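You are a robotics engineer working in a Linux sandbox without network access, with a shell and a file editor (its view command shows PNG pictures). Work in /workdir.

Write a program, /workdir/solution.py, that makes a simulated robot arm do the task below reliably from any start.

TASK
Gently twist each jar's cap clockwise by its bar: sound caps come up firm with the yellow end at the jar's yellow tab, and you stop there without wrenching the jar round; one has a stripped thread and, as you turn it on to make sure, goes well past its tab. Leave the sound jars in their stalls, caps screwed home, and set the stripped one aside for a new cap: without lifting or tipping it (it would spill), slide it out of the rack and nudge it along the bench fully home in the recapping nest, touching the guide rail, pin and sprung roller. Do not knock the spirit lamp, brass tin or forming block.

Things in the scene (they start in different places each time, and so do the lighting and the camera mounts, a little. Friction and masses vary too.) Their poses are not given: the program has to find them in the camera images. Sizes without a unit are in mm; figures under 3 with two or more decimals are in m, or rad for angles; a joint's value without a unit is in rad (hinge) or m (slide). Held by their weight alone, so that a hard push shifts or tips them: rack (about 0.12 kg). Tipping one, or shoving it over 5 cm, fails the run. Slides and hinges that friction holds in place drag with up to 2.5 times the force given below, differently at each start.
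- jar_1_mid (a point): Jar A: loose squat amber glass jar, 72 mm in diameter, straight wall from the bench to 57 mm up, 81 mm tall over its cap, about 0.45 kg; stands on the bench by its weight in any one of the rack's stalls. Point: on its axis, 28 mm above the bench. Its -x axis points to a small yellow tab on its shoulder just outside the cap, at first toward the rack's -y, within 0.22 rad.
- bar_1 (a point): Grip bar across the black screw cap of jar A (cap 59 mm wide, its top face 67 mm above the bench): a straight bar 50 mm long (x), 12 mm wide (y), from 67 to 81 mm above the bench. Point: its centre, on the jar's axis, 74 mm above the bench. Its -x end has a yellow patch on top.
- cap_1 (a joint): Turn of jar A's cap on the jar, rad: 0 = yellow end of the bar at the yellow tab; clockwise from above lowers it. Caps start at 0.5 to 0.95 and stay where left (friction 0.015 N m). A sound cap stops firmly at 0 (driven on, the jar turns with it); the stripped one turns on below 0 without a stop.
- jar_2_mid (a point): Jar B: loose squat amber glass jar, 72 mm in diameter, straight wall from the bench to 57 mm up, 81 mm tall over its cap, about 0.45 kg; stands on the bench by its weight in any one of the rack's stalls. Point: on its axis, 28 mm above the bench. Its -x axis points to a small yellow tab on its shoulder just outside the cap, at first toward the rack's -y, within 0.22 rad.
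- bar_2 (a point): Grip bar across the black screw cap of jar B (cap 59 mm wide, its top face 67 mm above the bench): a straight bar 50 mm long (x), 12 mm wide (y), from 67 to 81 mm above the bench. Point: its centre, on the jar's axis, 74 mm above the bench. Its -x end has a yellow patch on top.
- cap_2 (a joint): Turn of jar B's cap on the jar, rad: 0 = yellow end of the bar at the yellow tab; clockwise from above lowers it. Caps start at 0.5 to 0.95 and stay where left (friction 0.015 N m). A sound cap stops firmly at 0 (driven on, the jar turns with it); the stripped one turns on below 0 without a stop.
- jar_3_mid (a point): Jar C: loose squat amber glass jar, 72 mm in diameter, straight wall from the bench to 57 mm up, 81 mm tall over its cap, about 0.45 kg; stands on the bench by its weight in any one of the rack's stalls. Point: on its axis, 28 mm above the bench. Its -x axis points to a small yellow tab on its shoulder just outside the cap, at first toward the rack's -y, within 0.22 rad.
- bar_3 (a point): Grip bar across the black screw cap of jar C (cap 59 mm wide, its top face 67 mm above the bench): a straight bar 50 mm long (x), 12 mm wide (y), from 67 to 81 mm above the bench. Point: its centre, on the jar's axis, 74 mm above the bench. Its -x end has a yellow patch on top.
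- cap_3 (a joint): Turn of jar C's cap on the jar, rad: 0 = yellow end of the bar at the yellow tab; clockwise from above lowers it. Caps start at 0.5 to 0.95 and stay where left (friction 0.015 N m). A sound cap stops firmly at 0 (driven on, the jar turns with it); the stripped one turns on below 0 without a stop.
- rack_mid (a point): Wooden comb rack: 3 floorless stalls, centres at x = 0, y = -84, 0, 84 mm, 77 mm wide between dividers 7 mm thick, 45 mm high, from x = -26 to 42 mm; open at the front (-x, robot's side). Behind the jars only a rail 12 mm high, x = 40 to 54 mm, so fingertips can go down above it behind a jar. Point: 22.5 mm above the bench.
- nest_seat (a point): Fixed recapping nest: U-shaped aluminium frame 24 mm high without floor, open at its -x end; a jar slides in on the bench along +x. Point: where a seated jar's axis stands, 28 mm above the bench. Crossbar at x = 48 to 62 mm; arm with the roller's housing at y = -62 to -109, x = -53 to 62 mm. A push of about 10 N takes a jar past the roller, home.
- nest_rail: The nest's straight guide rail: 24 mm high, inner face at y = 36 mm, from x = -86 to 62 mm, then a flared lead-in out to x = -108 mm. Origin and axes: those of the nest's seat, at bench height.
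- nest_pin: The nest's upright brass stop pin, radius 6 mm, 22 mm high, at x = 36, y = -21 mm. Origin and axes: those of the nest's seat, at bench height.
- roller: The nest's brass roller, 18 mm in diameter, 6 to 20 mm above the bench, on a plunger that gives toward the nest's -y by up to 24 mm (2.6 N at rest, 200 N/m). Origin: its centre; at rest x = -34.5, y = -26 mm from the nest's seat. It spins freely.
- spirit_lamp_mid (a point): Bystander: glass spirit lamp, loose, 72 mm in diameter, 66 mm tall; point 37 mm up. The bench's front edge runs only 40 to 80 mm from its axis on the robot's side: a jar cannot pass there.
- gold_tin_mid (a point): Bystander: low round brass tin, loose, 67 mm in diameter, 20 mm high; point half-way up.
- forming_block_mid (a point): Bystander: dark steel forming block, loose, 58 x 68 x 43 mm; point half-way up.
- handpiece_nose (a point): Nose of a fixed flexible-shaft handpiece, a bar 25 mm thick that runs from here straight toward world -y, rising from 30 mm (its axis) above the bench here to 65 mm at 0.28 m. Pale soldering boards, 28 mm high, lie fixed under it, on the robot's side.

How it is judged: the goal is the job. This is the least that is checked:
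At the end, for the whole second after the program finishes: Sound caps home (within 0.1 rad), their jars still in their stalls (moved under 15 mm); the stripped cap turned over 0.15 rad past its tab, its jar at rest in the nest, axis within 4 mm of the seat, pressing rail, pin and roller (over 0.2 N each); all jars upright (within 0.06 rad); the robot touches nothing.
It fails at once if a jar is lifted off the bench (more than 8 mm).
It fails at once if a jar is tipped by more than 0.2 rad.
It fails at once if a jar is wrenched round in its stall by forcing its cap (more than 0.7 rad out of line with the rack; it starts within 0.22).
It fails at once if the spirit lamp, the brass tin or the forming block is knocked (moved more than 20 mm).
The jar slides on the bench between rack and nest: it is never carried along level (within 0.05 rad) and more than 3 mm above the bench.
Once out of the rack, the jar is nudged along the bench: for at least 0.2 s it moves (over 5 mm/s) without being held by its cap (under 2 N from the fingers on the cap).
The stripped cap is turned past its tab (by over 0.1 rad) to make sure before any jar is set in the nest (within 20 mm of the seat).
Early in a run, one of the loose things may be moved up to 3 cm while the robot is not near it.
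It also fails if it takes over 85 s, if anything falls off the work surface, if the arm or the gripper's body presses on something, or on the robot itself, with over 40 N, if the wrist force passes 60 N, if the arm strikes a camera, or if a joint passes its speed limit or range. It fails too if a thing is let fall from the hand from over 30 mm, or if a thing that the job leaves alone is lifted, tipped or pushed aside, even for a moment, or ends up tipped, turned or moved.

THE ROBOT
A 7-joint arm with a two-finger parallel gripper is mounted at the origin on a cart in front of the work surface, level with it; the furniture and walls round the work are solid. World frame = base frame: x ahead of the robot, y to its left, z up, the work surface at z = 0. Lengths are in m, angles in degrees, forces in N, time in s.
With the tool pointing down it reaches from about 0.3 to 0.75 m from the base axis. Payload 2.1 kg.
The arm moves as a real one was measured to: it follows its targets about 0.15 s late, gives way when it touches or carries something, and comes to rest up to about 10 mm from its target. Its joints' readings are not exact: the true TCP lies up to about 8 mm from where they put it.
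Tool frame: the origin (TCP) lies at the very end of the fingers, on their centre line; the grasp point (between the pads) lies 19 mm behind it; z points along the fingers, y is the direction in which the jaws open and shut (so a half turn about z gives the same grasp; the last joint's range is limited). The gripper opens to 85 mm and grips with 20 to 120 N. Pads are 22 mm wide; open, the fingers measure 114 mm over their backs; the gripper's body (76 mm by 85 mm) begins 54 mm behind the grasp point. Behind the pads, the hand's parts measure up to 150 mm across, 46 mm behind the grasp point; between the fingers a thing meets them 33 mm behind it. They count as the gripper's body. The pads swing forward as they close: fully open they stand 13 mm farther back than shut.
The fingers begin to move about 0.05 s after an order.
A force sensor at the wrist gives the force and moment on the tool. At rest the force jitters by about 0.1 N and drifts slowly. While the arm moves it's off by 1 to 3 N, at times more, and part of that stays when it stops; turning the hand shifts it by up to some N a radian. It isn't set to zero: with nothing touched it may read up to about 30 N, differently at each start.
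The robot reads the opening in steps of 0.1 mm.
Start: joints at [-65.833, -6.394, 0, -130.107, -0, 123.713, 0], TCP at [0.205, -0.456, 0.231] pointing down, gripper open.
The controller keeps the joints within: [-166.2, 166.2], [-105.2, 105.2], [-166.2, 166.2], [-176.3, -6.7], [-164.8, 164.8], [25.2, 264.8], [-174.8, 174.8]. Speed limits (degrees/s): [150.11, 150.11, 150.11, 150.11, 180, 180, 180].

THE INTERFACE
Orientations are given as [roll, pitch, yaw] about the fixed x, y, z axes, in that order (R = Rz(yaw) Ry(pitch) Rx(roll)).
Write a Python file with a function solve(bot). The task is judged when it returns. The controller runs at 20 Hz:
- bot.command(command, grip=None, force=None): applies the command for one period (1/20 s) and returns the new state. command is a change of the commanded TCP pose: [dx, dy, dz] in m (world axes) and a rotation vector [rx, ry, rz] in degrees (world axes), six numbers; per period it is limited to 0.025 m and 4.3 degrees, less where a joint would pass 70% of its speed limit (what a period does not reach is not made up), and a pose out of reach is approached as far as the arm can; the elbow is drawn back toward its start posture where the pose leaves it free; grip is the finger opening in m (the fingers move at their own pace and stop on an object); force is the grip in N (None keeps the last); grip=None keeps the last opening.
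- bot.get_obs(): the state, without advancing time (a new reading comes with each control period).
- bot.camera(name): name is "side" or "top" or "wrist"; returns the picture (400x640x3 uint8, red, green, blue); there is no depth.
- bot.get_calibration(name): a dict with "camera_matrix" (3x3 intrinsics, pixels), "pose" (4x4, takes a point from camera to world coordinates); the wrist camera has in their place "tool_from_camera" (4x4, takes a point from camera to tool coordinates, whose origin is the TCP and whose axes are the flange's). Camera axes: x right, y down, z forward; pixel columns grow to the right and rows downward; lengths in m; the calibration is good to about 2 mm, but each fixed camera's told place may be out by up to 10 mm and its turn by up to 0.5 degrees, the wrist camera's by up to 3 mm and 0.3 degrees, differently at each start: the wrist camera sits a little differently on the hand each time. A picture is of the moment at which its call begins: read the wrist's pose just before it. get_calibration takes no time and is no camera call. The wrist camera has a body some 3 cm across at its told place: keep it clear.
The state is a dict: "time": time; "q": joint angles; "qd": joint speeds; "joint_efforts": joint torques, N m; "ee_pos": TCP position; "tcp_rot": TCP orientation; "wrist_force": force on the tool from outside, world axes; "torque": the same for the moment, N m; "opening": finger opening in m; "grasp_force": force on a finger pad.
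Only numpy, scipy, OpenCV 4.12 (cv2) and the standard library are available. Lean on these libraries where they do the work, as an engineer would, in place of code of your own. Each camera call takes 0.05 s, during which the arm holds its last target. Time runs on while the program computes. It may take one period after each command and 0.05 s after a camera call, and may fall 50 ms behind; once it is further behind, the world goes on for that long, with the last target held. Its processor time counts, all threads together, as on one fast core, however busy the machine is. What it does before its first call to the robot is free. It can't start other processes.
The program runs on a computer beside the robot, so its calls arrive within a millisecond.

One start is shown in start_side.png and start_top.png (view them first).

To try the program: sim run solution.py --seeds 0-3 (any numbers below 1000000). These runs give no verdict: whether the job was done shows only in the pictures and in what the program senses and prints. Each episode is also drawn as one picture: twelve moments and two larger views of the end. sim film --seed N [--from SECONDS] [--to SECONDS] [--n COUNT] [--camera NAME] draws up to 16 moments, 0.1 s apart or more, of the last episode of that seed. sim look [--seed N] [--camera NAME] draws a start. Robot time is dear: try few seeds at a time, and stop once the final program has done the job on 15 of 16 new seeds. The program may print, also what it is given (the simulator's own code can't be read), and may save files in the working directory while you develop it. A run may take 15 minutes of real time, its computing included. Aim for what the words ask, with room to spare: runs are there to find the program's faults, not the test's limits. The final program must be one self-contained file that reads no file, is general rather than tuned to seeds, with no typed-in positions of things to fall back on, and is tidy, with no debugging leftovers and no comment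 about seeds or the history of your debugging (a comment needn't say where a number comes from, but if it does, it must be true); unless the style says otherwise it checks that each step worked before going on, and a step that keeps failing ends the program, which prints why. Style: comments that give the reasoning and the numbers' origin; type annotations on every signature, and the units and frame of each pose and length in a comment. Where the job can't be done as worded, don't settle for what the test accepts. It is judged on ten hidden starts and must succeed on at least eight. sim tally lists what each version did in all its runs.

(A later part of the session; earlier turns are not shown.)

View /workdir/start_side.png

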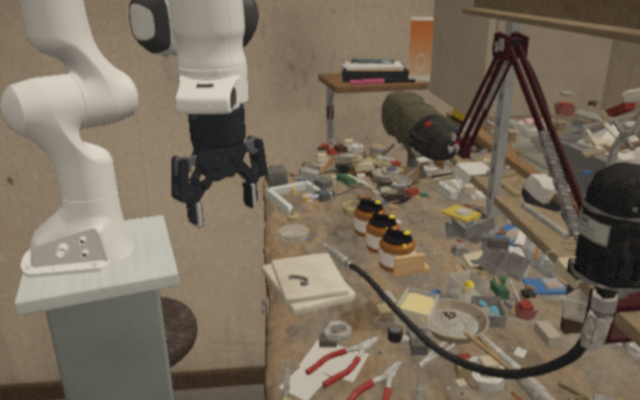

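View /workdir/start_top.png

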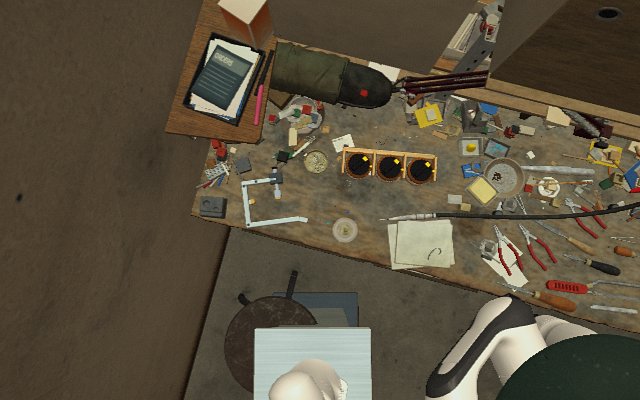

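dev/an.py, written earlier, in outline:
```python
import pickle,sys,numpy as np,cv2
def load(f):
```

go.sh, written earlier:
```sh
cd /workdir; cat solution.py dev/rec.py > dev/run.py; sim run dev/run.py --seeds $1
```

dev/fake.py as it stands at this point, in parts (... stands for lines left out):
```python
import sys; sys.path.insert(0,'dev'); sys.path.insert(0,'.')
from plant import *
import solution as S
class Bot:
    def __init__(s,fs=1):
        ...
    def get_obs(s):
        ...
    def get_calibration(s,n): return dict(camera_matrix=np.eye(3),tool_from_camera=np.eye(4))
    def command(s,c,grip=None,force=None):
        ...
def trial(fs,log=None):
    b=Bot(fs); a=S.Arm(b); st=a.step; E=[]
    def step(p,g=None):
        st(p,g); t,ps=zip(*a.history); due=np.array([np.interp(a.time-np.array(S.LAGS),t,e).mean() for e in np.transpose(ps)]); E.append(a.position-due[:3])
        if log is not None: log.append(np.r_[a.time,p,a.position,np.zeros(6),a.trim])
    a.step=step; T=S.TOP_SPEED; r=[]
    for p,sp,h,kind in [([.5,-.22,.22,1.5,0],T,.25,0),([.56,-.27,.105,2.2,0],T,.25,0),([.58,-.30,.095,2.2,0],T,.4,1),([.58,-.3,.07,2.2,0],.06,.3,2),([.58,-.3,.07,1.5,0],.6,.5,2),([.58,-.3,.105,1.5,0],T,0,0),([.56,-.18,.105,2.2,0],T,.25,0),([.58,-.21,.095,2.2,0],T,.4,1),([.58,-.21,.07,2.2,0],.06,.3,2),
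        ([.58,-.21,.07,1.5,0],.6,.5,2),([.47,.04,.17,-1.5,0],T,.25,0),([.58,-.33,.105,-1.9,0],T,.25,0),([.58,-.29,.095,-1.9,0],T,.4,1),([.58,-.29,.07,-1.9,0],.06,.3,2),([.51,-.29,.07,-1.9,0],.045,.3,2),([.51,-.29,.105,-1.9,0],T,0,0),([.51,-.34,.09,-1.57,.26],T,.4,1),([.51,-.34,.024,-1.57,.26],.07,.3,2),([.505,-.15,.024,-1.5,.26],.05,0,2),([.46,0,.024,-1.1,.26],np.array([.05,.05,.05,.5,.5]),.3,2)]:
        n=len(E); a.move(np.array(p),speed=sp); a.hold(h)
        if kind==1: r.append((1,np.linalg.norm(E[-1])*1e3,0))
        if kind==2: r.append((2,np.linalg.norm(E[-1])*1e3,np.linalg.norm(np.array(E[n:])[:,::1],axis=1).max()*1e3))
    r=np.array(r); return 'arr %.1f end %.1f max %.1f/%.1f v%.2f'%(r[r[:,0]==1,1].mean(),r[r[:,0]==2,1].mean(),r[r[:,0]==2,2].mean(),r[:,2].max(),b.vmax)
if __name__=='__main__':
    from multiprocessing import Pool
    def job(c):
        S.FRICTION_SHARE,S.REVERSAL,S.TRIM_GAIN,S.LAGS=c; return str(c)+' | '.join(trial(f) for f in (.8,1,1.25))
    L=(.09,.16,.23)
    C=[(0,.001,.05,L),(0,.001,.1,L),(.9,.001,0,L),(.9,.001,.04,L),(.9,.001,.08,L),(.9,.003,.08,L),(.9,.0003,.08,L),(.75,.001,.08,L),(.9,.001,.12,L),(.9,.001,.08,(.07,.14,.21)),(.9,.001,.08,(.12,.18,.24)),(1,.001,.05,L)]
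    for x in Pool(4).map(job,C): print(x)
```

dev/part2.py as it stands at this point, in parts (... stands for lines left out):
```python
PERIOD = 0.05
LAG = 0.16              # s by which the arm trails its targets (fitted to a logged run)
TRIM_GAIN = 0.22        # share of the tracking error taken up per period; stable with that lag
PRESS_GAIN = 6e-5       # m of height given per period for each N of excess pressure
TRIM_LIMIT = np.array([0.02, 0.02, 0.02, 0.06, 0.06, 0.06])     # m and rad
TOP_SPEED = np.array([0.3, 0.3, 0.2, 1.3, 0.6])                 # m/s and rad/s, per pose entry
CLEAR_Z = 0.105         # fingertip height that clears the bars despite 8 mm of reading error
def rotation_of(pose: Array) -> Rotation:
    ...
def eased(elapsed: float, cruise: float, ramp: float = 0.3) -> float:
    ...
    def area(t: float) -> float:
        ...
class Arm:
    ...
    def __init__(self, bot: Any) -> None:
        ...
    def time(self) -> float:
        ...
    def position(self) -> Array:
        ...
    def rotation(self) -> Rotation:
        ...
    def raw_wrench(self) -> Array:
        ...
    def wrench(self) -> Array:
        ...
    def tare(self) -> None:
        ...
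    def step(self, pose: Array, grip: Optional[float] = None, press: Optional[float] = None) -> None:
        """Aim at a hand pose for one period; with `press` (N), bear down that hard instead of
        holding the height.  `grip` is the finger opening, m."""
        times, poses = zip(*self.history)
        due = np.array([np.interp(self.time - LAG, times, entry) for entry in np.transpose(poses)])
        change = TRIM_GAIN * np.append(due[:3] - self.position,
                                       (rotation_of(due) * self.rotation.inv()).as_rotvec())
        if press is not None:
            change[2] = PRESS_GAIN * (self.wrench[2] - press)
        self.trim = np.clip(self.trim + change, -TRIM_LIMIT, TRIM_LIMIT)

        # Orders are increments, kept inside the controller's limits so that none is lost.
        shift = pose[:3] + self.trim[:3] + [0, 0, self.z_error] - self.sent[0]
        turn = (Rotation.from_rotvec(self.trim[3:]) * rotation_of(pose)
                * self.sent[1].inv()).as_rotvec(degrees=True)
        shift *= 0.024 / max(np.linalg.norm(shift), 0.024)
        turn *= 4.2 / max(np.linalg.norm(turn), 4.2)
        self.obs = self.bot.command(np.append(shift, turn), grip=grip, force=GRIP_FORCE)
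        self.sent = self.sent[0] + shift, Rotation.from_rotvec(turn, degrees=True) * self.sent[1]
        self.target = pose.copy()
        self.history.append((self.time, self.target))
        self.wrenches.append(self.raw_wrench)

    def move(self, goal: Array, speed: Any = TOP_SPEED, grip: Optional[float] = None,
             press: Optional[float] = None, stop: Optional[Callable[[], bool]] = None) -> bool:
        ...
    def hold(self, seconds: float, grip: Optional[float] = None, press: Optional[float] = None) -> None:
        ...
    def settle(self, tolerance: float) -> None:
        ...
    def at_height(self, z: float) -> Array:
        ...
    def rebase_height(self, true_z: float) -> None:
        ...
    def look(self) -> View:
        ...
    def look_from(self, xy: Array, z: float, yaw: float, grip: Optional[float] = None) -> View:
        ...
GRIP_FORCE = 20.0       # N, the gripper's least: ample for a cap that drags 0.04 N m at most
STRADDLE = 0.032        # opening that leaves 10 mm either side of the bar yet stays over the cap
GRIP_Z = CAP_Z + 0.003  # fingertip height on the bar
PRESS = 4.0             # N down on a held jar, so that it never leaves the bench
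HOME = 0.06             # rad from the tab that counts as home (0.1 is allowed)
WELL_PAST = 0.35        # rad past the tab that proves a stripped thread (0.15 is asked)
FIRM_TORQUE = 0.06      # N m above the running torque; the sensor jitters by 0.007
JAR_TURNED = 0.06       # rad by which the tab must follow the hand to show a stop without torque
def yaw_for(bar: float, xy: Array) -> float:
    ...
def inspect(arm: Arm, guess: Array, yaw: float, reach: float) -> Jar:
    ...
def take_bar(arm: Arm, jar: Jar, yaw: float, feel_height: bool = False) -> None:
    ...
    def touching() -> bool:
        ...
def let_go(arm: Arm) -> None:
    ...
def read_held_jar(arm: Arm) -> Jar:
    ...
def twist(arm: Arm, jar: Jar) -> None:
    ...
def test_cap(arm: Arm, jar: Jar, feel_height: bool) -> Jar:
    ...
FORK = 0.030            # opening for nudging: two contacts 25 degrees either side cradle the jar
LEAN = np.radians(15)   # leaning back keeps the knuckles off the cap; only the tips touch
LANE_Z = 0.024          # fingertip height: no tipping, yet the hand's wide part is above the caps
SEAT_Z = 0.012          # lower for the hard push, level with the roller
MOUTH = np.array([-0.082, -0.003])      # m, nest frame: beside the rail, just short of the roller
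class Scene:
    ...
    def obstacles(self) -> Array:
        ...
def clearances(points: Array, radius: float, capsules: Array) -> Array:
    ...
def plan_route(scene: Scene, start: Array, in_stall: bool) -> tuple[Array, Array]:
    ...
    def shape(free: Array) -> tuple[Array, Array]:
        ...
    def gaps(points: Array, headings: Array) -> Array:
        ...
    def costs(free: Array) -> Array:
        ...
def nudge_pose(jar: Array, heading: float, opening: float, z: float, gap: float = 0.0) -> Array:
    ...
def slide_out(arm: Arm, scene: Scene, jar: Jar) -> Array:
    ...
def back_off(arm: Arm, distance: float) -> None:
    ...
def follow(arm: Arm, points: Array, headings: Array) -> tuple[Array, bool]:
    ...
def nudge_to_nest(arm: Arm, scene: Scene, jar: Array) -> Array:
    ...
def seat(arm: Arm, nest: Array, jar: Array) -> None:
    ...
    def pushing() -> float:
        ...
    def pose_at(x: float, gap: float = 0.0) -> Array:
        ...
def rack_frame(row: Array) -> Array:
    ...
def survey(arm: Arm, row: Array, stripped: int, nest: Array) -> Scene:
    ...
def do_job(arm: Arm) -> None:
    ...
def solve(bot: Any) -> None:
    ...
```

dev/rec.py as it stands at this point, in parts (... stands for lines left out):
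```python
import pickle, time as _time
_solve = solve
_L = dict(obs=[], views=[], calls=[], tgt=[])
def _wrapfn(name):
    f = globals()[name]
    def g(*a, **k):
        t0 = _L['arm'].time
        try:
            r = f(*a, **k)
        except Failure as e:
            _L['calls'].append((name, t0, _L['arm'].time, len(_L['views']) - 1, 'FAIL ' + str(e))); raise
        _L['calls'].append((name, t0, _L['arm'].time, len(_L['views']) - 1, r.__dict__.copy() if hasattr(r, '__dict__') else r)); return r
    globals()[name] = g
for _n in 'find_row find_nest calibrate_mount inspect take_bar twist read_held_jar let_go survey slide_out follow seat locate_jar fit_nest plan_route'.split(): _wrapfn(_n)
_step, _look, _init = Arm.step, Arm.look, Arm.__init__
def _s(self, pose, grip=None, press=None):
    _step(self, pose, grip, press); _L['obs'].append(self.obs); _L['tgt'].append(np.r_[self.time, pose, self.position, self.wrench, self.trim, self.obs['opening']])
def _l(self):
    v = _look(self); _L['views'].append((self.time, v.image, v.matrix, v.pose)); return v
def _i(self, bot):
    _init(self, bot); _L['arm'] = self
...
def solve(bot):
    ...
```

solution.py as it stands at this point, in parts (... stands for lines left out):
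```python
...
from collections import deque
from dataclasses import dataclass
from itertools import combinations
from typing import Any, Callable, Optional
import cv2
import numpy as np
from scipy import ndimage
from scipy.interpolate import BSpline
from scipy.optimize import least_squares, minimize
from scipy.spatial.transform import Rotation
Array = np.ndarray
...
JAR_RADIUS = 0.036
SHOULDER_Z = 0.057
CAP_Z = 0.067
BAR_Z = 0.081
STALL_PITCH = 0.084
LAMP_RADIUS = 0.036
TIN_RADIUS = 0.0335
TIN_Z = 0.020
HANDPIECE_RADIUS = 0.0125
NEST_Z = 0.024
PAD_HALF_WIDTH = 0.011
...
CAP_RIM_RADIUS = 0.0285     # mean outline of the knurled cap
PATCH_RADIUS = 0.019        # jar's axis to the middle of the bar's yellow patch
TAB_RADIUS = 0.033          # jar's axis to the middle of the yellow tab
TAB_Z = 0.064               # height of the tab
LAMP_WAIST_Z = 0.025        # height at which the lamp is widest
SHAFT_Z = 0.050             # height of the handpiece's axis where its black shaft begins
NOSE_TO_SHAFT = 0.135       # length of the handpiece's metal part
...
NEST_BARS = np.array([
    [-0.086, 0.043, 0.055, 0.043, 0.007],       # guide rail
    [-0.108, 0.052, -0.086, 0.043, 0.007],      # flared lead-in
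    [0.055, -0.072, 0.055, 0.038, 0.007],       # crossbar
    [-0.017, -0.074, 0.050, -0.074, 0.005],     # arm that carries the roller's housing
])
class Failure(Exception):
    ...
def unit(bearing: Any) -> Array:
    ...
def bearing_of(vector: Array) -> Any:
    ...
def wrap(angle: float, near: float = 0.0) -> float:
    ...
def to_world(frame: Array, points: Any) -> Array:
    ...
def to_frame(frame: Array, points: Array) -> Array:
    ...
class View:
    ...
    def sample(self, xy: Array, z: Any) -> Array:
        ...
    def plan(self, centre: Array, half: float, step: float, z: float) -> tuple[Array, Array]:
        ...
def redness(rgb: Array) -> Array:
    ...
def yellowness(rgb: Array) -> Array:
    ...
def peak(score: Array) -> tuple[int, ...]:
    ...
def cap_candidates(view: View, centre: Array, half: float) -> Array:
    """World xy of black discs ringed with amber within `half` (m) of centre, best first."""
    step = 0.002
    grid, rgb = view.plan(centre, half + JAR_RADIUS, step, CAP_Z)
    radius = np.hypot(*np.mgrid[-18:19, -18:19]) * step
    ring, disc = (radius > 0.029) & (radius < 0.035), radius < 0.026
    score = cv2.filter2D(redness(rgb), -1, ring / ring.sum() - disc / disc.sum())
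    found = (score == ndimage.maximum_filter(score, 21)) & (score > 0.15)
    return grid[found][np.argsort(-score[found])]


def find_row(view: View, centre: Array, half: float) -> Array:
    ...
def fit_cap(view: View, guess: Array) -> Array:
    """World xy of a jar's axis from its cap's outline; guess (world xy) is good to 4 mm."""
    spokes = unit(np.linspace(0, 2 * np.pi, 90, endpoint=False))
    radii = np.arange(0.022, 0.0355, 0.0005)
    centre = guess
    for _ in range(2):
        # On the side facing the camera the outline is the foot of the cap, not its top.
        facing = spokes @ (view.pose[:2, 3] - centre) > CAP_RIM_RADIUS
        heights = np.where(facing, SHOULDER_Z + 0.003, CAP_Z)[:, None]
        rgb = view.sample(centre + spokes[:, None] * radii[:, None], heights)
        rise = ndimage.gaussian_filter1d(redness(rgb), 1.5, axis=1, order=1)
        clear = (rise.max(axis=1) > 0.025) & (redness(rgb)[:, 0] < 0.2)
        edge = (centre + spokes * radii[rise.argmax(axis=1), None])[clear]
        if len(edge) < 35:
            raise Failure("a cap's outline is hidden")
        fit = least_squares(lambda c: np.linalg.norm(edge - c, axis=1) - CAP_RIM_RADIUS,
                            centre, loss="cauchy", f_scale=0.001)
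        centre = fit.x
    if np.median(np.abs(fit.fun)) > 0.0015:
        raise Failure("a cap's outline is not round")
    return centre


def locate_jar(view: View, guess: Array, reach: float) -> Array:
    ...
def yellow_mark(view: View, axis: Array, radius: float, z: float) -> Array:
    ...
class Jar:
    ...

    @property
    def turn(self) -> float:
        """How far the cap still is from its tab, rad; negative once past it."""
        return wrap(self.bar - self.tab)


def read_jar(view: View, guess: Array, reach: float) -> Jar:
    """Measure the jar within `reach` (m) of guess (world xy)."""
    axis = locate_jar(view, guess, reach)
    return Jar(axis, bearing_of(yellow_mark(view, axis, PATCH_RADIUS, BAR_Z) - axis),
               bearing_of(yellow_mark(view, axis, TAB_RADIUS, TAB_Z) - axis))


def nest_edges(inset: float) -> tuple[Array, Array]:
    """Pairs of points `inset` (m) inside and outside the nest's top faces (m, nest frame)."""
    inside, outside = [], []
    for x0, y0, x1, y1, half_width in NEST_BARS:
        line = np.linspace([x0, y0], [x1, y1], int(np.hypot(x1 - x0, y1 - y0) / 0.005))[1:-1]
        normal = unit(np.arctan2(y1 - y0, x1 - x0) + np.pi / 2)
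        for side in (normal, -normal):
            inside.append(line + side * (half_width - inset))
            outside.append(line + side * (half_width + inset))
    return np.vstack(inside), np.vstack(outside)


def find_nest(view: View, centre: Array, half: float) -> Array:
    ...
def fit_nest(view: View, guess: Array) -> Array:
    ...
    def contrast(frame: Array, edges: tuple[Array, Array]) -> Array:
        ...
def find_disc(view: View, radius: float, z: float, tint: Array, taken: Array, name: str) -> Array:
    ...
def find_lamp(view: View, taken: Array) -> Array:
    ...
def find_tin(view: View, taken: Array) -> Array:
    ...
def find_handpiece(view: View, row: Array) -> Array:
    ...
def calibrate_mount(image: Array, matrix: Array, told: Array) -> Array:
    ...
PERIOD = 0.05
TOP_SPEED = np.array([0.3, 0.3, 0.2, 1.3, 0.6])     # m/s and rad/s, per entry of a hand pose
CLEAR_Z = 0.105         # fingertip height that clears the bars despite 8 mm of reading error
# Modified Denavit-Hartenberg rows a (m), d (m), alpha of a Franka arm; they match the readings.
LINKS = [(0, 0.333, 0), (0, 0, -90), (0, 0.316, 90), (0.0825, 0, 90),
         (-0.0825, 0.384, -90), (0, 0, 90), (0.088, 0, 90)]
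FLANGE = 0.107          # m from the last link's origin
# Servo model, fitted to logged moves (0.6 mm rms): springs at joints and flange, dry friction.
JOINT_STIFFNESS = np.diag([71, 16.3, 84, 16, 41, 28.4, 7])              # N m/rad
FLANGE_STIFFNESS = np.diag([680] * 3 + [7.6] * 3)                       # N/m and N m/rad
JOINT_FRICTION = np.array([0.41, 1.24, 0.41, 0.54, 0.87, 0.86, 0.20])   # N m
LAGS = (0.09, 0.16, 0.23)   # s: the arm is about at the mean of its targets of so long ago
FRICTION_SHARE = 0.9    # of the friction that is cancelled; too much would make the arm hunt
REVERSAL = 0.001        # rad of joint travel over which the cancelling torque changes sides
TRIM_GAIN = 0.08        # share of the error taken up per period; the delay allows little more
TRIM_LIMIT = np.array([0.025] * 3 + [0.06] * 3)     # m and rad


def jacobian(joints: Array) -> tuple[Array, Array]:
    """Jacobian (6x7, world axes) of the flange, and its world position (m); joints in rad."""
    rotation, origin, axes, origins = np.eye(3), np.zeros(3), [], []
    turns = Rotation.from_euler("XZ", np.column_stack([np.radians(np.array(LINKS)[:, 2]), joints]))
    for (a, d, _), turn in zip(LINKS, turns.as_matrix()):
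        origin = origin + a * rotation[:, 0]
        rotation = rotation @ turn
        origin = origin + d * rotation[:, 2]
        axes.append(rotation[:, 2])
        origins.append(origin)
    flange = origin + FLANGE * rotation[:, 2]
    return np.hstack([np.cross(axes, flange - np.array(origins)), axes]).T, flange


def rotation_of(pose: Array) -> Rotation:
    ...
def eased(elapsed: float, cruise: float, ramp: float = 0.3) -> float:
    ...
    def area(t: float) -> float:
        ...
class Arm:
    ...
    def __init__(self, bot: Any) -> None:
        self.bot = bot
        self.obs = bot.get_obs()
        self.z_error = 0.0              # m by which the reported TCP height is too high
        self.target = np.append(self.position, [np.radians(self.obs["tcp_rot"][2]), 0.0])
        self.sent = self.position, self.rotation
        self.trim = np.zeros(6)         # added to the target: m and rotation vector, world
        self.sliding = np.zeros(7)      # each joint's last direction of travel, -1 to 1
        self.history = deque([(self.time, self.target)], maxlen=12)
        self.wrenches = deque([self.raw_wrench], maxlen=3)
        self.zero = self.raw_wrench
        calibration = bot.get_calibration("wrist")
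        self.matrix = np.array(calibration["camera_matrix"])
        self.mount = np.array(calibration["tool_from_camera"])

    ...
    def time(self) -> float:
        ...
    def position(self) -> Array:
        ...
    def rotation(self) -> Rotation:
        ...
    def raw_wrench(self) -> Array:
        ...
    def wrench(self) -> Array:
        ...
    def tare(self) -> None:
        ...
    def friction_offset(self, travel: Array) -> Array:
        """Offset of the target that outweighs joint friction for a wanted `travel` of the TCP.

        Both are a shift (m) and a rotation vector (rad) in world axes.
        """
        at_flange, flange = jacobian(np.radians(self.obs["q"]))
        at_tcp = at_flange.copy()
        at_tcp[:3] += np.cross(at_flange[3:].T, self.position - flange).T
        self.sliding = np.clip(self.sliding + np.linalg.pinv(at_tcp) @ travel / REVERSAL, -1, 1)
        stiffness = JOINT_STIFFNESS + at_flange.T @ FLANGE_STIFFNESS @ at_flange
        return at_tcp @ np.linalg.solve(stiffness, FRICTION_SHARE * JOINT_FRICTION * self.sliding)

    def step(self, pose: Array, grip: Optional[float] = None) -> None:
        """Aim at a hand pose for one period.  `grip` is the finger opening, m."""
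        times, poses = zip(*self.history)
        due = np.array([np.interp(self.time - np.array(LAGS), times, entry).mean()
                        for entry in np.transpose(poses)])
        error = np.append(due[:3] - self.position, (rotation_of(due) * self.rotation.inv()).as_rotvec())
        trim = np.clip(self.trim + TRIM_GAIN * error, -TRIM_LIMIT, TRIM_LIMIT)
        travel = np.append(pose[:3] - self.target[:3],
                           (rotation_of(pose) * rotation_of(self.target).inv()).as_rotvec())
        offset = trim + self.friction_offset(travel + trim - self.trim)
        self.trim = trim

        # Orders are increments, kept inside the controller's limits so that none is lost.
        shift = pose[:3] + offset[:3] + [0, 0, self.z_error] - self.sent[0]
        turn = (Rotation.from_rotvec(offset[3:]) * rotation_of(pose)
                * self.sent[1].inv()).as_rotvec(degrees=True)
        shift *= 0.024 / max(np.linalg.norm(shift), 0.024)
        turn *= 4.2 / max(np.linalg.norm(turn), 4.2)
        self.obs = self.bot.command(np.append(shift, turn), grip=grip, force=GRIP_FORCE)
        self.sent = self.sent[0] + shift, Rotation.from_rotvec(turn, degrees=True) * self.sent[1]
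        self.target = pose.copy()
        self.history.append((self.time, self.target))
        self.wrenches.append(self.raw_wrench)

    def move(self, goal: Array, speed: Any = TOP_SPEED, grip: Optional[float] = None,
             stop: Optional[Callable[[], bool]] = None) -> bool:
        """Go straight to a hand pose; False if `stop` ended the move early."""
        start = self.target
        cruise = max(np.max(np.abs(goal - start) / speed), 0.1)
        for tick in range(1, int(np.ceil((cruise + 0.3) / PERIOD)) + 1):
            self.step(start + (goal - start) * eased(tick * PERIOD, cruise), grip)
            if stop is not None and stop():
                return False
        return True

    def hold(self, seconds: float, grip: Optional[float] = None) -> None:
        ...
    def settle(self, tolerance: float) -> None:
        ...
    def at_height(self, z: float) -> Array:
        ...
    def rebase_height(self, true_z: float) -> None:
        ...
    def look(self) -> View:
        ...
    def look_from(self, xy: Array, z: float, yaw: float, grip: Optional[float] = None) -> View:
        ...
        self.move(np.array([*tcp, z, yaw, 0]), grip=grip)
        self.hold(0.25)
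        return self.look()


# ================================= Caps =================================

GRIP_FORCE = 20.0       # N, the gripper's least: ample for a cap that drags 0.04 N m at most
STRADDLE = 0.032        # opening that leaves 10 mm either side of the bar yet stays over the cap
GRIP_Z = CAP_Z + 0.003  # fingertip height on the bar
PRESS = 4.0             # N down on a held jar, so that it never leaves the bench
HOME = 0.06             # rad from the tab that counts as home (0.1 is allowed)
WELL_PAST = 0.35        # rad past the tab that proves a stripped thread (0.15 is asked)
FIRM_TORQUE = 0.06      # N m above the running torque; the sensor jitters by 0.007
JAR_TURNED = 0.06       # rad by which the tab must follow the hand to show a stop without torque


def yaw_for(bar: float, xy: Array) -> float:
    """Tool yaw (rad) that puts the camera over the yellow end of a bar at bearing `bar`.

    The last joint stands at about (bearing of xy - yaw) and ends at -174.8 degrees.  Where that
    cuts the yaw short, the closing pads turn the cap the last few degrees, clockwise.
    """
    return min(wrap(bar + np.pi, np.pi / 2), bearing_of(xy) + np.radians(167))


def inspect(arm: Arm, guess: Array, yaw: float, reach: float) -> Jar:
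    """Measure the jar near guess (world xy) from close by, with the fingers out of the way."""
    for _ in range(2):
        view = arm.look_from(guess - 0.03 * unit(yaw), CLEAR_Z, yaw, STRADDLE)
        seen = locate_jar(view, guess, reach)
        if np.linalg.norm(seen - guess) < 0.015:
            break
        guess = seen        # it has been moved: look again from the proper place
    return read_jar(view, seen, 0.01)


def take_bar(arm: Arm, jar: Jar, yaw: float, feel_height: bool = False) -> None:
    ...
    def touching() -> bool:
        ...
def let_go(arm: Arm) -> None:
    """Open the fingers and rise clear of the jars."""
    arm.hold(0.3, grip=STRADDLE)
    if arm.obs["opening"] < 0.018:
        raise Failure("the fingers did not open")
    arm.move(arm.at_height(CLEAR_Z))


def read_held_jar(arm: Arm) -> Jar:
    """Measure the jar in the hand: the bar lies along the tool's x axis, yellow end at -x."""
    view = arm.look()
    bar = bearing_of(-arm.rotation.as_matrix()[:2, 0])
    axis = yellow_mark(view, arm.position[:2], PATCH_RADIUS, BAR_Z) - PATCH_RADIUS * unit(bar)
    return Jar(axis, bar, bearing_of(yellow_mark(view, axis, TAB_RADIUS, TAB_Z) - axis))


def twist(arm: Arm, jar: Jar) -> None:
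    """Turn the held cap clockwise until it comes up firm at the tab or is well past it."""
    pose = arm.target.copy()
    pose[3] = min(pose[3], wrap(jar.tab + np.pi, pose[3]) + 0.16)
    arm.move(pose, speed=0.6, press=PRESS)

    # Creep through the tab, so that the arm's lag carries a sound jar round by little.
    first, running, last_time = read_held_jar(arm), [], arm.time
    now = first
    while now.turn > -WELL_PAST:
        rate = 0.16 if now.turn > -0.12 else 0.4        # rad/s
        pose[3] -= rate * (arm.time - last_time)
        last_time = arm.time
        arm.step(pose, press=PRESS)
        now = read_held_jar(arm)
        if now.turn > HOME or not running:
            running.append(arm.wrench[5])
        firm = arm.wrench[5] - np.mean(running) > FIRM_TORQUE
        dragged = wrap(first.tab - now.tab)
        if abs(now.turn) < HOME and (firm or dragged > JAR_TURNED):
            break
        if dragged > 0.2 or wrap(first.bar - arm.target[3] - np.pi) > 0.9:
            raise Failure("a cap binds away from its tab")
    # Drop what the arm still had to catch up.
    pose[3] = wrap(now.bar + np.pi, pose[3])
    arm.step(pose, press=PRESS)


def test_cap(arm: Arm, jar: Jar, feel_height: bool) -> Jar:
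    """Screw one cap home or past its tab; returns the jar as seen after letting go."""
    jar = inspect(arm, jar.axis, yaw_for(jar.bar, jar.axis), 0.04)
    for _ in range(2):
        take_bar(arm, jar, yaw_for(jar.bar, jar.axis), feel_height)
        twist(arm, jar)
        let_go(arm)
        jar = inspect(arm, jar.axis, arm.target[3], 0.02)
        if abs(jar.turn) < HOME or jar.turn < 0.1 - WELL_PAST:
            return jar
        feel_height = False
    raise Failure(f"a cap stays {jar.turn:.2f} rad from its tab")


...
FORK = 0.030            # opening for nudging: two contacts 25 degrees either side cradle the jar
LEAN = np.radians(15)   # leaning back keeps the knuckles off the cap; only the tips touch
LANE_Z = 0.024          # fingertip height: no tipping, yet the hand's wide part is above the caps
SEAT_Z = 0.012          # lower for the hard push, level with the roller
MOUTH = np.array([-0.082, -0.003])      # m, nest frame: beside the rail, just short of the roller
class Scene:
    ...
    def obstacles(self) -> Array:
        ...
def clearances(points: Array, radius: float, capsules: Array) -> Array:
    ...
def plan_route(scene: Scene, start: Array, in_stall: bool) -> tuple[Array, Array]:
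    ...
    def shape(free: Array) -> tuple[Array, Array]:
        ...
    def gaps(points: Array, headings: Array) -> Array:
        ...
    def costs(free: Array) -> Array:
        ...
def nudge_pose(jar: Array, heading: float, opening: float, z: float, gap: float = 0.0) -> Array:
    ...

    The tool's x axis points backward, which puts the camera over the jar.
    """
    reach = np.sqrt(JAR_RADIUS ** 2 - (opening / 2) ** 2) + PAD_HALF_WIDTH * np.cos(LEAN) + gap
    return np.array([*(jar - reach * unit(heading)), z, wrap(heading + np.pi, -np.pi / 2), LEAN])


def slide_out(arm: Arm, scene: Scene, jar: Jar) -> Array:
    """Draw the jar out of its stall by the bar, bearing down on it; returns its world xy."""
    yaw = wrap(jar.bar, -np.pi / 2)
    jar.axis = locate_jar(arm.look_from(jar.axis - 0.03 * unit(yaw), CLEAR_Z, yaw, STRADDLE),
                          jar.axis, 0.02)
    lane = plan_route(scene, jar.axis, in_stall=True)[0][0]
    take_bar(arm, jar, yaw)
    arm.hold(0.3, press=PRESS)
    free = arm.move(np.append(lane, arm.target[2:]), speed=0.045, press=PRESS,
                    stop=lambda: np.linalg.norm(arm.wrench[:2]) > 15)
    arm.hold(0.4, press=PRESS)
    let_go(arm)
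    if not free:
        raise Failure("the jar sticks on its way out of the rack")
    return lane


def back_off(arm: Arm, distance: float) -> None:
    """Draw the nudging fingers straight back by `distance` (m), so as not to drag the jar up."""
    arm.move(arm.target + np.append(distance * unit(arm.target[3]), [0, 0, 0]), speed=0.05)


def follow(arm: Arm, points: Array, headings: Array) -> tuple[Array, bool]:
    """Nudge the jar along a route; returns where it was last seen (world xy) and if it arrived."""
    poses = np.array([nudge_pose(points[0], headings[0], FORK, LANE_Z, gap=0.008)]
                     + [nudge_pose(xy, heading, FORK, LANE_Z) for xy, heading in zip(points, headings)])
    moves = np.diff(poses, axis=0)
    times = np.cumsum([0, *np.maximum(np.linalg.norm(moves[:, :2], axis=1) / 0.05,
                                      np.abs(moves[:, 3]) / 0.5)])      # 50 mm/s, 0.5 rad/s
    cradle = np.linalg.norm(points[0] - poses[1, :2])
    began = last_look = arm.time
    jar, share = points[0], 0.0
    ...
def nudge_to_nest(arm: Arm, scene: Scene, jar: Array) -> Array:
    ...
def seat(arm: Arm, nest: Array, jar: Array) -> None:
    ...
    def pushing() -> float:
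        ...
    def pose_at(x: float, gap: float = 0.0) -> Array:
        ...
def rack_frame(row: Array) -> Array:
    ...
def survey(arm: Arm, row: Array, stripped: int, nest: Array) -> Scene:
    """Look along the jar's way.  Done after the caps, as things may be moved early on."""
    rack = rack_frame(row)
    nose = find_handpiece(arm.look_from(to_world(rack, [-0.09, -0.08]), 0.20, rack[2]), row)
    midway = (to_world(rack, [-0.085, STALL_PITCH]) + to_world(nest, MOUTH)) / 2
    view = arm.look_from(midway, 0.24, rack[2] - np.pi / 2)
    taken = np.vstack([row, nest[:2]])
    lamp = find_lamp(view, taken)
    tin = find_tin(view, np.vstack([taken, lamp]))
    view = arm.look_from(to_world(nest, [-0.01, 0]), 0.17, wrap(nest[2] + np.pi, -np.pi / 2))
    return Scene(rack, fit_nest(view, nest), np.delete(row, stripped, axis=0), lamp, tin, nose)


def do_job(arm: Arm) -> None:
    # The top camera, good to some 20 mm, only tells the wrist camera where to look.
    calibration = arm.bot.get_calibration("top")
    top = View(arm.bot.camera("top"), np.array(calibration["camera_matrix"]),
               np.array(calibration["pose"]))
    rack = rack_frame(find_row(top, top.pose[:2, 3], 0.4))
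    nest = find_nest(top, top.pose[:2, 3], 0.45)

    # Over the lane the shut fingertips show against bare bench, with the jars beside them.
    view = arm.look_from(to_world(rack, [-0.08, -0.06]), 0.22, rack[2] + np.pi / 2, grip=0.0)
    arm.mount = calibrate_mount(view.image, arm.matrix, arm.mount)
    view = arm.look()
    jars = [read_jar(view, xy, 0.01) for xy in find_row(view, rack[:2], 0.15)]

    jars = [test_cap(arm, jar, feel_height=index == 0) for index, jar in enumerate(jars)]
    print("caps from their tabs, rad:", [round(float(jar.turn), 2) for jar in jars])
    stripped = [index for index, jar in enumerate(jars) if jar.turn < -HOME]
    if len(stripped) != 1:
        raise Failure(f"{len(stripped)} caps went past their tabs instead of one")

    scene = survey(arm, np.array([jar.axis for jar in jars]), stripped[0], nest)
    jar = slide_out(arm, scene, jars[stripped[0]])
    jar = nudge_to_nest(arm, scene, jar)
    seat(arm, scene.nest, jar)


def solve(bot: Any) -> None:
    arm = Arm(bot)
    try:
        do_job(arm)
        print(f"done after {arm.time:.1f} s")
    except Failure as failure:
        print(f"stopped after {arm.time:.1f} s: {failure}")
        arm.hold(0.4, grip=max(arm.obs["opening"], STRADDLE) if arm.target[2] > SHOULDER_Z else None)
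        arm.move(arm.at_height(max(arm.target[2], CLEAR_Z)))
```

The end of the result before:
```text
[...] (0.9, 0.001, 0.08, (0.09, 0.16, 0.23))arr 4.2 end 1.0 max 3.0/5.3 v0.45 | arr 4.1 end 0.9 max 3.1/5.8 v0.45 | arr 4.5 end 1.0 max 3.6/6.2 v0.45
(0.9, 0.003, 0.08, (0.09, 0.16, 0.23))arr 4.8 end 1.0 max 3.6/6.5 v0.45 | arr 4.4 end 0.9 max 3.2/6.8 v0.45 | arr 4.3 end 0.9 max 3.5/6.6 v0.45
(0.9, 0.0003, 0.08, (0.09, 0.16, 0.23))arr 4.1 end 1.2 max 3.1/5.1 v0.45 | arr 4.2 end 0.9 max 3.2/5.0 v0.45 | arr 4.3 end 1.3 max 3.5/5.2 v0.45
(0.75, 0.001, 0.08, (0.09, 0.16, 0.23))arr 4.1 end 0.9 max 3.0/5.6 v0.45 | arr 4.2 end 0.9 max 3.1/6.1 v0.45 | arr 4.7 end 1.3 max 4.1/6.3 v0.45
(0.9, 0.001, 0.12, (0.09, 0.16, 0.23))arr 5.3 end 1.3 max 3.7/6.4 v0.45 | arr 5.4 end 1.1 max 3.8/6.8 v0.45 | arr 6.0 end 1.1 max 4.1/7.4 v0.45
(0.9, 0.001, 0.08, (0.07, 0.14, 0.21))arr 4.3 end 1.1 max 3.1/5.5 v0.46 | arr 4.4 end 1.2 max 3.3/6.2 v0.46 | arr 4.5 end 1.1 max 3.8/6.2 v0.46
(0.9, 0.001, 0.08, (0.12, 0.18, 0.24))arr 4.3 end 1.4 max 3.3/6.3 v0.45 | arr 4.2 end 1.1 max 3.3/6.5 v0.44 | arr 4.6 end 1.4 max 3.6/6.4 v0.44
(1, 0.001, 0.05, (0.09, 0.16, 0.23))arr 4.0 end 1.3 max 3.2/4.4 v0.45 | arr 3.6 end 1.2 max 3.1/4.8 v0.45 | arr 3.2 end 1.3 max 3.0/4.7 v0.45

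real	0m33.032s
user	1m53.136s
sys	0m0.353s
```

```bash
cd /workdir; python3 - <<'E'
s=open('solution.py').read()
s=s.replace('''JOINT_FRICTION = np''','''JOINT_DAMPING = np.diag([8.5, 3.9, 9.3, 4.6, 5.0, 2.7, 0.87])           # N m s/rad
FLANGE_DAMPING = np.diag([40] * 3 + [1.1] * 3)                          # N s/m and N m s/rad
JOINT_FRICTION = np''')
s=s.replace("LAGS = (0.09, 0.16, 0.23) ","EVEN_LAG = 0.10\nSLOW = 0.05\nLAGS = (0.09, 0.16, 0.23) ")
s=s.replace('''        self.sliding = np.clip(self.sliding + np.linalg.pinv(at_tcp) @ travel / REVERSAL, -1, 1)
        stiffness = JOINT_STIFFNESS + at_flange.T @ FLANGE_STIFFNESS @ at_flange
        return at_tcp @ np.linalg.solve(stiffness, FRICTION_SHARE * JOINT_FRICTION * self.sliding)
''','''        turns = np.linalg.pinv(at_tcp) @ travel
        self.sliding = np.clip(self.sliding + turns / REVERSAL, -1, 1)
        stiffness = JOINT_STIFFNESS + at_flange.T @ FLANGE_STIFFNESS @ at_flange
        damping = JOINT_DAMPING + at_flange.T @ FLANGE_DAMPING @ at_flange
        drag = FRICTION_SHARE * JOINT_FRICTION * self.sliding + damping @ turns / PERIOD
        return at_tcp @ np.linalg.solve(stiffness, drag) - EVEN_LAG * travel / PERIOD
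''')
s=s.replace('''        trim = np.clip(self.trim + TRIM_GAIN * error, -TRIM_LIMIT, TRIM_LIMIT)
''','''        speed = np.linalg.norm((self.target - due) * [1, 1, 1, 0.05, 0.2]) / np.mean(LAGS)
        trim = np.clip(self.trim + TRIM_GAIN * error / (1 + (speed / SLOW) ** 2), -TRIM_LIMIT, TRIM_LIMIT)
''')
open('solution.py','w').write(s)
s=open('dev/fake.py').read()
s=s.replace("S.TRIM_GAIN,S.LAGS=c","S.TRIM_GAIN,S.LAGS,S.EVEN_LAG,S.SLOW=c")
a=s.index("    C=[");b=s.index("    for x in Pool")
s=s[:a]+'''    C=[(.9,.001,g,l,e,sl) for g,l,e,sl in [(0,L,.1,1),(0,L,.12,1),(0,L,.14,1),(0,(.13,.16,.19),.12,1),(.06,L,.12,1),(.06,L,.12,.06),(.1,L,.12,.04),(.06,(.13,.16,.19),.12,.06),(.06,(.13,.16,.19),.1,.06),(.06,(.1,.13,.16),.08,.06),(.06,(.15,.2,.25),.15,.06),(.1,(.15,.2,.25),.15,.04)]]
'''+s[b:]
open('dev/fake.py','w').write(s)
E
time OMP_NUM_THREADS=1 python3 dev/fake.py
```

```text
(0.9, 0.001, 0, (0.09, 0.16, 0.23), 0.1, 1)arr 3.2 end 1.5 max 2.8/4.5 v0.46 | arr 2.9 end 1.4 max 2.7/4.8 v0.46 | arr 2.8 end 2.2 max 3.5/5.8 v0.46
(0.9, 0.001, 0, (0.09, 0.16, 0.23), 0.12, 1)arr 3.0 end 1.5 max 3.0/4.6 v0.45 | arr 2.8 end 1.4 max 3.2/5.4 v0.45 | arr 2.6 end 2.3 max 4.0/6.4 v0.45
(0.9, 0.001, 0, (0.09, 0.16, 0.23), 0.14, 1)arr 3.0 end 1.6 max 3.6/5.4 v0.44 | arr 2.7 end 1.5 max 3.9/6.2 v0.44 | arr 2.5 end 2.3 max 4.7/7.2 v0.44
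(0.9, 0.001, 0, (0.13, 0.16, 0.19), 0.12, 1)arr 3.0 end 1.5 max 2.9/4.6 v0.45 | arr 2.8 end 1.4 max 3.2/5.4 v0.45 | arr 2.6 end 2.3 max 4.0/6.5 v0.45
(0.9, 0.001, 0.06, (0.09, 0.16, 0.23), 0.12, 1)arr 3.3 end 1.7 max 2.9/3.8 v0.45 | arr 3.1 end 1.8 max 3.2/4.4 v0.45 | arr 3.0 end 1.8 max 3.7/6.1 v0.45
(0.9, 0.001, 0.06, (0.09, 0.16, 0.23), 0.12, 0.06)arr 2.8 end 1.6 max 3.1/4.4 v0.45 | arr 2.4 end 1.5 max 3.2/5.3 v0.45 | arr 1.8 end 1.8 max 3.8/6.4 v0.45
(0.9, 0.001, 0.1, (0.09, 0.16, 0.23), 0.12, 0.04)arr 2.7 end 1.5 max 3.0/4.6 v0.45 | arr 2.6 end 1.4 max 3.2/5.4 v0.45 | arr 2.1 end 1.6 max 3.9/6.6 v0.45
(0.9, 0.001, 0.06, (0.13, 0.16, 0.19), 0.12, 0.06)arr 2.9 end 1.6 max 3.1/4.3 v0.45 | arr 2.4 end 1.5 max 3.2/5.3 v0.45 | arr 1.8 end 1.8 max 3.8/6.4 v0.45
(0.9, 0.001, 0.06, (0.13, 0.16, 0.19), 0.1, 0.06)arr 2.5 end 1.3 max 2.6/3.4 v0.46 | arr 2.4 end 1.2 max 2.7/3.8 v0.46 | arr 1.8 end 1.5 max 3.1/5.3 v0.46
(0.9, 0.001, 0.06, (0.1, 0.13, 0.16), 0.08, 0.06)arr 2.4 end 1.4 max 2.7/4.0 v0.48 | arr 2.4 end 1.3 max 2.8/4.4 v0.48 | arr 2.1 end 1.5 max 3.5/6.4 v0.48
(0.9, 0.001, 0.06, (0.15, 0.2, 0.25), 0.15, 0.06)arr 3.1 end 1.5 max 3.1/4.2 v0.44 | arr 2.4 end 1.5 max 3.0/4.7 v0.44 | arr 1.8 end 1.8 max 3.5/5.8 v0.44
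(0.9, 0.001, 0.1, (0.15, 0.2, 0.25), 0.15, 0.04)arr 3.1 end 1.3 max 3.0/4.0 v0.44 | arr 2.7 end 1.4 max 3.0/5.2 v0.44 | arr 2.2 end 1.6 max 3.6/5.8 v0.44

real	0m28.185s
user	1m45.334s
sys	0m0.322s
```

```bash
cd /workdir; cat > dev/f2.py <<'E'
import sys; sys.path.insert(0,'dev')
from fake import *
from an import plot
import cv2
S.TRIM_GAIN=.06;S.LAGS=(.13,.16,.19);S.EVEN_LAG=.1;S.SLOW=.06
log=[]; print(trial(1,log)); L=dict(T=np.array(log)); plot(L,0,34,'a.png')
a=cv2.imread('a.png'); cv2.imwrite('a.png',a[np.r_[0:440,880:1100]])
E
python3 dev/f2.py
```

View /workdir/a.png

```text
arr 2.4 end 1.2 max 2.7/3.8 v0.46
```

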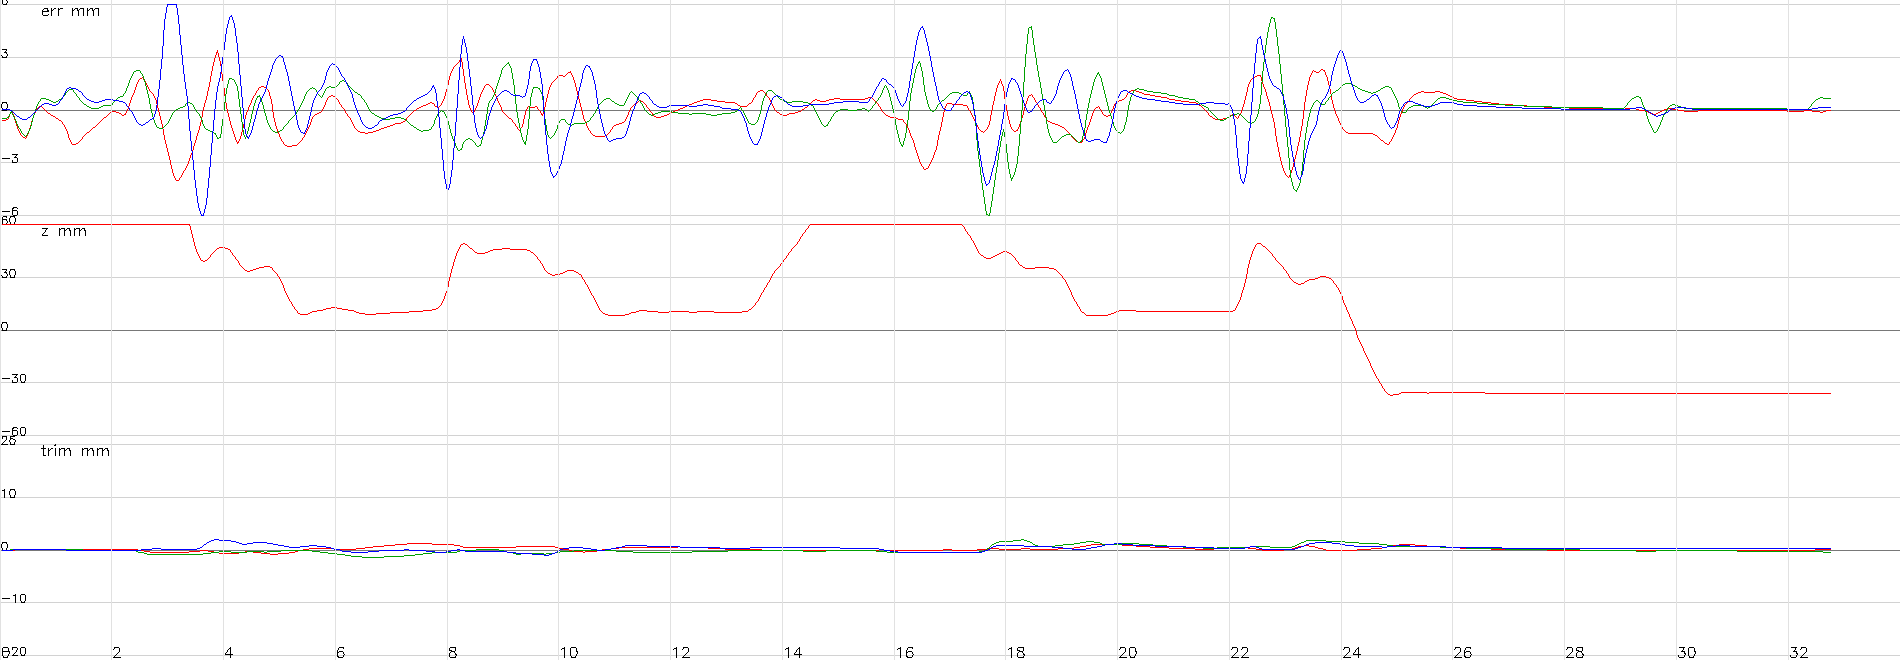

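```bash
cd /workdir; python3 - <<'E'
s=open('solution.py').read()
def rep(a,b,n=1):
    global s
    assert s.count(a)>=1,a
    s=s.replace(a,b)
def between(a,b,new):
    global s
    i=s.index(a); j=s.index(b,i); s=s[:i]+new+s[j:]
between("EVEN_LAG = 0.10","def jacobian",'''FRICTION_SHARE = 0.85   # of the friction that is cancelled; too much would make the arm hunt
REVERSAL = 0.001        # rad of joint travel over which the cancelling torque changes sides
DAMPING_LAG = 0.10      # s of lag left to the dampers, made the same in all directions
LAG = 0.16              # s by which the arm then trails its targets, with the servo's delay
TRIM_GAIN = 0.06        # share of the error taken up per period; the delay allows little more
TRIM_SPEED = 0.06       # m/s above which errors are mostly inertia, so the trim fades out
TRIM_LIMIT = np.array([0.03] * 3 + [0.08] * 3)      # m and rad
COMPLIANCE = 0.001      # m/N, about how far the hand gives way
RAMP = 0.4              # s to reach speed; quicker starts make the arm overshoot
GRIP_FORCE = 20.0       # N, the gripper's least: ample for a cap that drags 0.04 N m at most


''')
rep("GRIP_FORCE = 20.0       # N, the gripper's least: ample for a cap that drags 0.04 N m at most\nSTRADDLE","STRADDLE")
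rep("EVEN_LAG","DAMPING_LAG")
between("def eased","class Arm",'''def eased(elapsed: float, cruise: float) -> float:
    """Share done, after `elapsed` s, of a ramped move that would take `cruise` s at full speed."""
    def area(t: float) -> float:
        return 0.0 if t < 0 else t * t / (2 * RAMP) if t < RAMP else t - RAMP / 2
    return (area(elapsed) - area(elapsed - cruise)) / cruise


''')
rep("(cruise + 0.3)","(cruise + RAMP)")
between("        due = np.array([np.interp(self.time - np.array","        travel = np.append",'''        due = np.array([np.interp(self.time - LAG, times, entry) for entry in np.transpose(poses)])
        error = np.append(due[:3] - self.position,
                          (rotation_of(due) * self.rotation.inv()).as_rotvec())
        if self.press is not None:
            error[2] = COMPLIANCE * (self.wrench[2] - self.press)
        speed = np.linalg.norm((self.target - due) * [1, 1, 1, 0.03, 0.2]) / LAG     # m/s
        trim = np.clip(self.trim + TRIM_GAIN * error / (1 + (speed / TRIM_SPEED) ** 2),
                       -TRIM_LIMIT, TRIM_LIMIT)
''')
rep("        self.sliding = np.zeros(7) ","        self.press: Optional[float] = None      # N to bear down with, in place of holding height\n        self.sliding = np.zeros(7) ")
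# vision
rep("ring, disc = (radius > 0.029) & (radius < 0.035), radius < 0.026","ring, disc = (radius > 0.0285) & (radius < 0.033), radius < 0.025")
rep("(score > 0.15)","(score > 0.08)")
between("        fit = least_squares(lambda c:","    return centre\n",'''        # The radius is left free: it seems to change with the error in the camera's height.
        fit = least_squares(lambda c: np.linalg.norm(edge - c[:2], axis=1) - c[2],
                            [*centre, CAP_RIM_RADIUS], loss="cauchy", f_scale=0.001)
        centre = fit.x[:2]
    if np.median(np.abs(fit.fun)) > 0.001 or abs(fit.x[2] - CAP_RIM_RADIUS) > 0.003:
        raise Failure("a cap's outline does not fit")
''')
rep("(redness(rgb)[:, 0] < 0.2)","(redness(rgb)[:, 0] < 0.25)")
between("def read_jar","def nest_edges",'''def read_jar(view: View, axis: Array) -> Jar:
    """Read the bar and the tab of the jar whose axis is at this world xy."""
    return Jar(axis, bearing_of(yellow_mark(view, axis, PATCH_RADIUS, BAR_Z) - axis),
               bearing_of(yellow_mark(view, axis, TAB_RADIUS, TAB_Z) - axis))


''')
rep("read_jar(view, seen, 0.01)","read_jar(view, seen)")
rep("read_jar(view, xy, 0.01)","read_jar(view, fit_cap(view, xy))")
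between("PRESS = 4.0","def yaw_for",'''PRESS = 6.0             # N down on a held jar: it stays on the bench, and grips it the better
HOME = 0.06             # rad from the tab that counts as home (0.1 is allowed)
WELL_PAST = 0.3         # rad past the tab that proves a stripped thread (0.15 is asked)
FIRM_TORQUE = 0.04      # N m above the running torque; the sensor jitters by 0.007


''')
rep('''    arm.hold(0.3, grip=STRADDLE)
''','''    arm.press = None
    arm.hold(0.25, grip=STRADDLE)
''')
between("def twist(","def test_cap",'''def stalled(readings: list[Jar], span: float) -> bool:
    """Whether the jar, rather than the cap on it, made most of the last `span` rad of the twist."""
    now = readings[-1]
    earlier = [jar for jar in readings if wrap(jar.bar - now.bar) >= span]
    return bool(earlier) and earlier[-1].turn - now.turn < span / 3


def twist(arm: Arm, jar: Jar) -> None:
    """Turn the held cap clockwise until it comes up firm at the tab or is well past it."""
    arm.press = PRESS
    arm.hold(0.2)
    pose = arm.target.copy()
    pose[3] = min(pose[3], wrap(jar.tab + np.pi, pose[3]) + 0.12)
    arm.move(pose, speed=0.7)

    # Creep through the tab, so that the arm's lag carries a sound jar round by little.
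    began = last_time = arm.time
    readings, running = [read_held_jar(arm)], [arm.wrench[5]]
    while readings[-1].turn > -WELL_PAST:
        rate = 0.17 if readings[-1].turn > -0.08 else 0.45      # rad/s
        pose[3] -= rate * (arm.time - last_time)
        last_time = arm.time
        arm.step(pose)
        now = read_held_jar(arm)
        readings.append(now)
        if now.turn > HOME:
            running.append(arm.wrench[5])
        # A jar on a slippery bench turns before the torque has risen much; the camera shows that.
        firm = arm.wrench[5] - np.mean(running) > FIRM_TORQUE
        if abs(now.turn) < HOME and stalled(readings, 0.025 if firm else 0.09):
            break
        if wrap(readings[0].tab - now.tab) > 0.25 or arm.time - began > 6:
            raise Failure("a cap binds away from its tab")
    pose[3] = wrap(readings[-1].bar + np.pi, pose[3])       # drop what the arm had yet to catch up
    arm.step(pose)


''')
rep("jar.turn < 0.1 - WELL_PAST","jar.turn < 0.05 - WELL_PAST")
between("def slide_out","def back_off",'''def slide_out(arm: Arm, scene: Scene, jar: Jar) -> Array:
    """Draw the stripped jar out of its stall by the bar; returns its world xy in the lane."""
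    jar = inspect(arm, jar.axis, yaw_for(jar.bar, jar.axis), 0.02)
    lane = plan_route(scene, jar.axis, in_stall=True)[0][0]
    take_bar(arm, jar, yaw_for(jar.bar, jar.axis))

    # Turn the cap on, to half a turn past the tab.  That lays the bar square to the pull, brings
    # the hand round for nudging, and leaves the cap past its tab even if the jar rolls a little.
    arm.press = PRESS
    arm.hold(0.3)
    square = np.array([*arm.target[:3], scene.rack[2] - np.pi / 2, 0])
    if not arm.move(square, stop=lambda: arm.wrench[5] > 0.2):
        raise Failure("the stripped cap binds")

    # With 1 mm of play round the bar the fingers cannot lift the jar, yet keep it from tipping.
    arm.press = None
    arm.hold(0.4, grip=arm.obs["opening"] + 0.001)
    arm.tare()
    if not arm.move(np.append(lane, arm.target[2:]), speed=0.05,
                    stop=lambda: np.linalg.norm(arm.wrench[:2]) > 9):
        raise Failure("the jar sticks on its way out of the rack")
    arm.hold(0.3)
    let_go(arm)
    return lane


''')
between('    rack = rack_frame(row)\n    nose','def do_job','''    rack = rack_frame(row)
    yaw = rack[2] + np.pi / 2
    nose = find_handpiece(arm.look_from(to_world(rack, [-0.10, -0.11]), 0.22, yaw), row)
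    midway = (to_world(rack, [-0.085, STALL_PITCH]) + to_world(nest, MOUTH)) / 2
    view = arm.look_from(midway, 0.24, yaw)
    taken = np.vstack([row, nest[:2]])
    lamp = find_lamp(view, taken)
    tin = find_tin(view, np.vstack([taken, lamp]))
    view = arm.look_from(to_world(nest, [-0.035, 0]), 0.19, wrap(nest[2], yaw))
    return Scene(rack, fit_nest(view, nest), np.delete(row, stripped, axis=0), lamp, tin, nose)


''')
rep("        arm.hold(0.4, grip=max(","        arm.press = None\n        arm.hold(0.4, grip=max(")
open('solution.py','w').write(s)
r=open('dev/rec.py').read().replace("grip=None, press=None","grip=None").replace("grip, press)","grip)").replace("plan_route'","plan_route find_lamp find_tin find_handpiece'")
open('dev/rec.py','w').write(r)
E
grep -n "press" solution.py | head -30; python3 - <<'E'
import sys; sys.path.insert(0,'/workdir/dev')
import os; os.chdir('/workdir')
import re
s=open('dev/fake.py').read().replace("np.interp(a.time-np.array(S.LAGS),t,e).mean()","np.interp(a.time-S.LAG,t,e)"); open('dev/fake.py','w').write(s)
from fake import *
print([trial(f) for f in (.8,1,1.25)])
E
time sh dev/go.sh 1-2
```

```text
399:        self.press: Optional[float] = None      # N to bear down with, in place of holding height
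455:        if self.press is not None:
456:            error[2] = COMPLIANCE * (self.wrench[2] - self.press)
588:    arm.press = None
612:    arm.press = PRESS
762:    arm.press = PRESS
769:    arm.press = None
929:        arm.press = None
['arr 1.8 end 1.0 max 2.1/2.9 v0.44', 'arr 1.8 end 1.0 max 2.4/3.9 v0.44', 'arr 1.4 end 1.4 max 3.2/4.9 v0.44']
seed 1: ran (35.02 s, 0.22 s of it while the program computed)
  peaks (forces smoothed over 0.04 s; joint_speed as a share of its limit): {'wrist_N': 11.99, 'joint_speed': 0.35}
  printed:
    caps from their tabs, rad: [-0.01, -0.01, -0.38]
    stopped after 32.6 s: cannot see the handpiece
    data/r_92239378.pkl zerr 0.005025327074625607 mount [-0.00397918 -0.00361673  0.00116106]
seed 2: ran (62.68 s, 0.28 s of it while the program computed)
  peaks (forces smoothed over 0.04 s; joint_speed as a share of its limit): {'wrist_N': 31.03, 'joint_speed': 0.43}
  printed:
    caps from their tabs, rad: [-0.01, -0.01, -0.38]
    done after 61.1 s
    data/r_92240018.pkl zerr 0.0050727760679522005 mount [-0.0044856  -0.00101781  0.00130476]
seed 1 drawn, picture: /workdir/pics/film_8_1.png
seed 2 drawn, picture: /workdir/pics/film_8_2.png
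2 run

real	2m50.982s
user	0m0.065s
sys	0m0.005s
```

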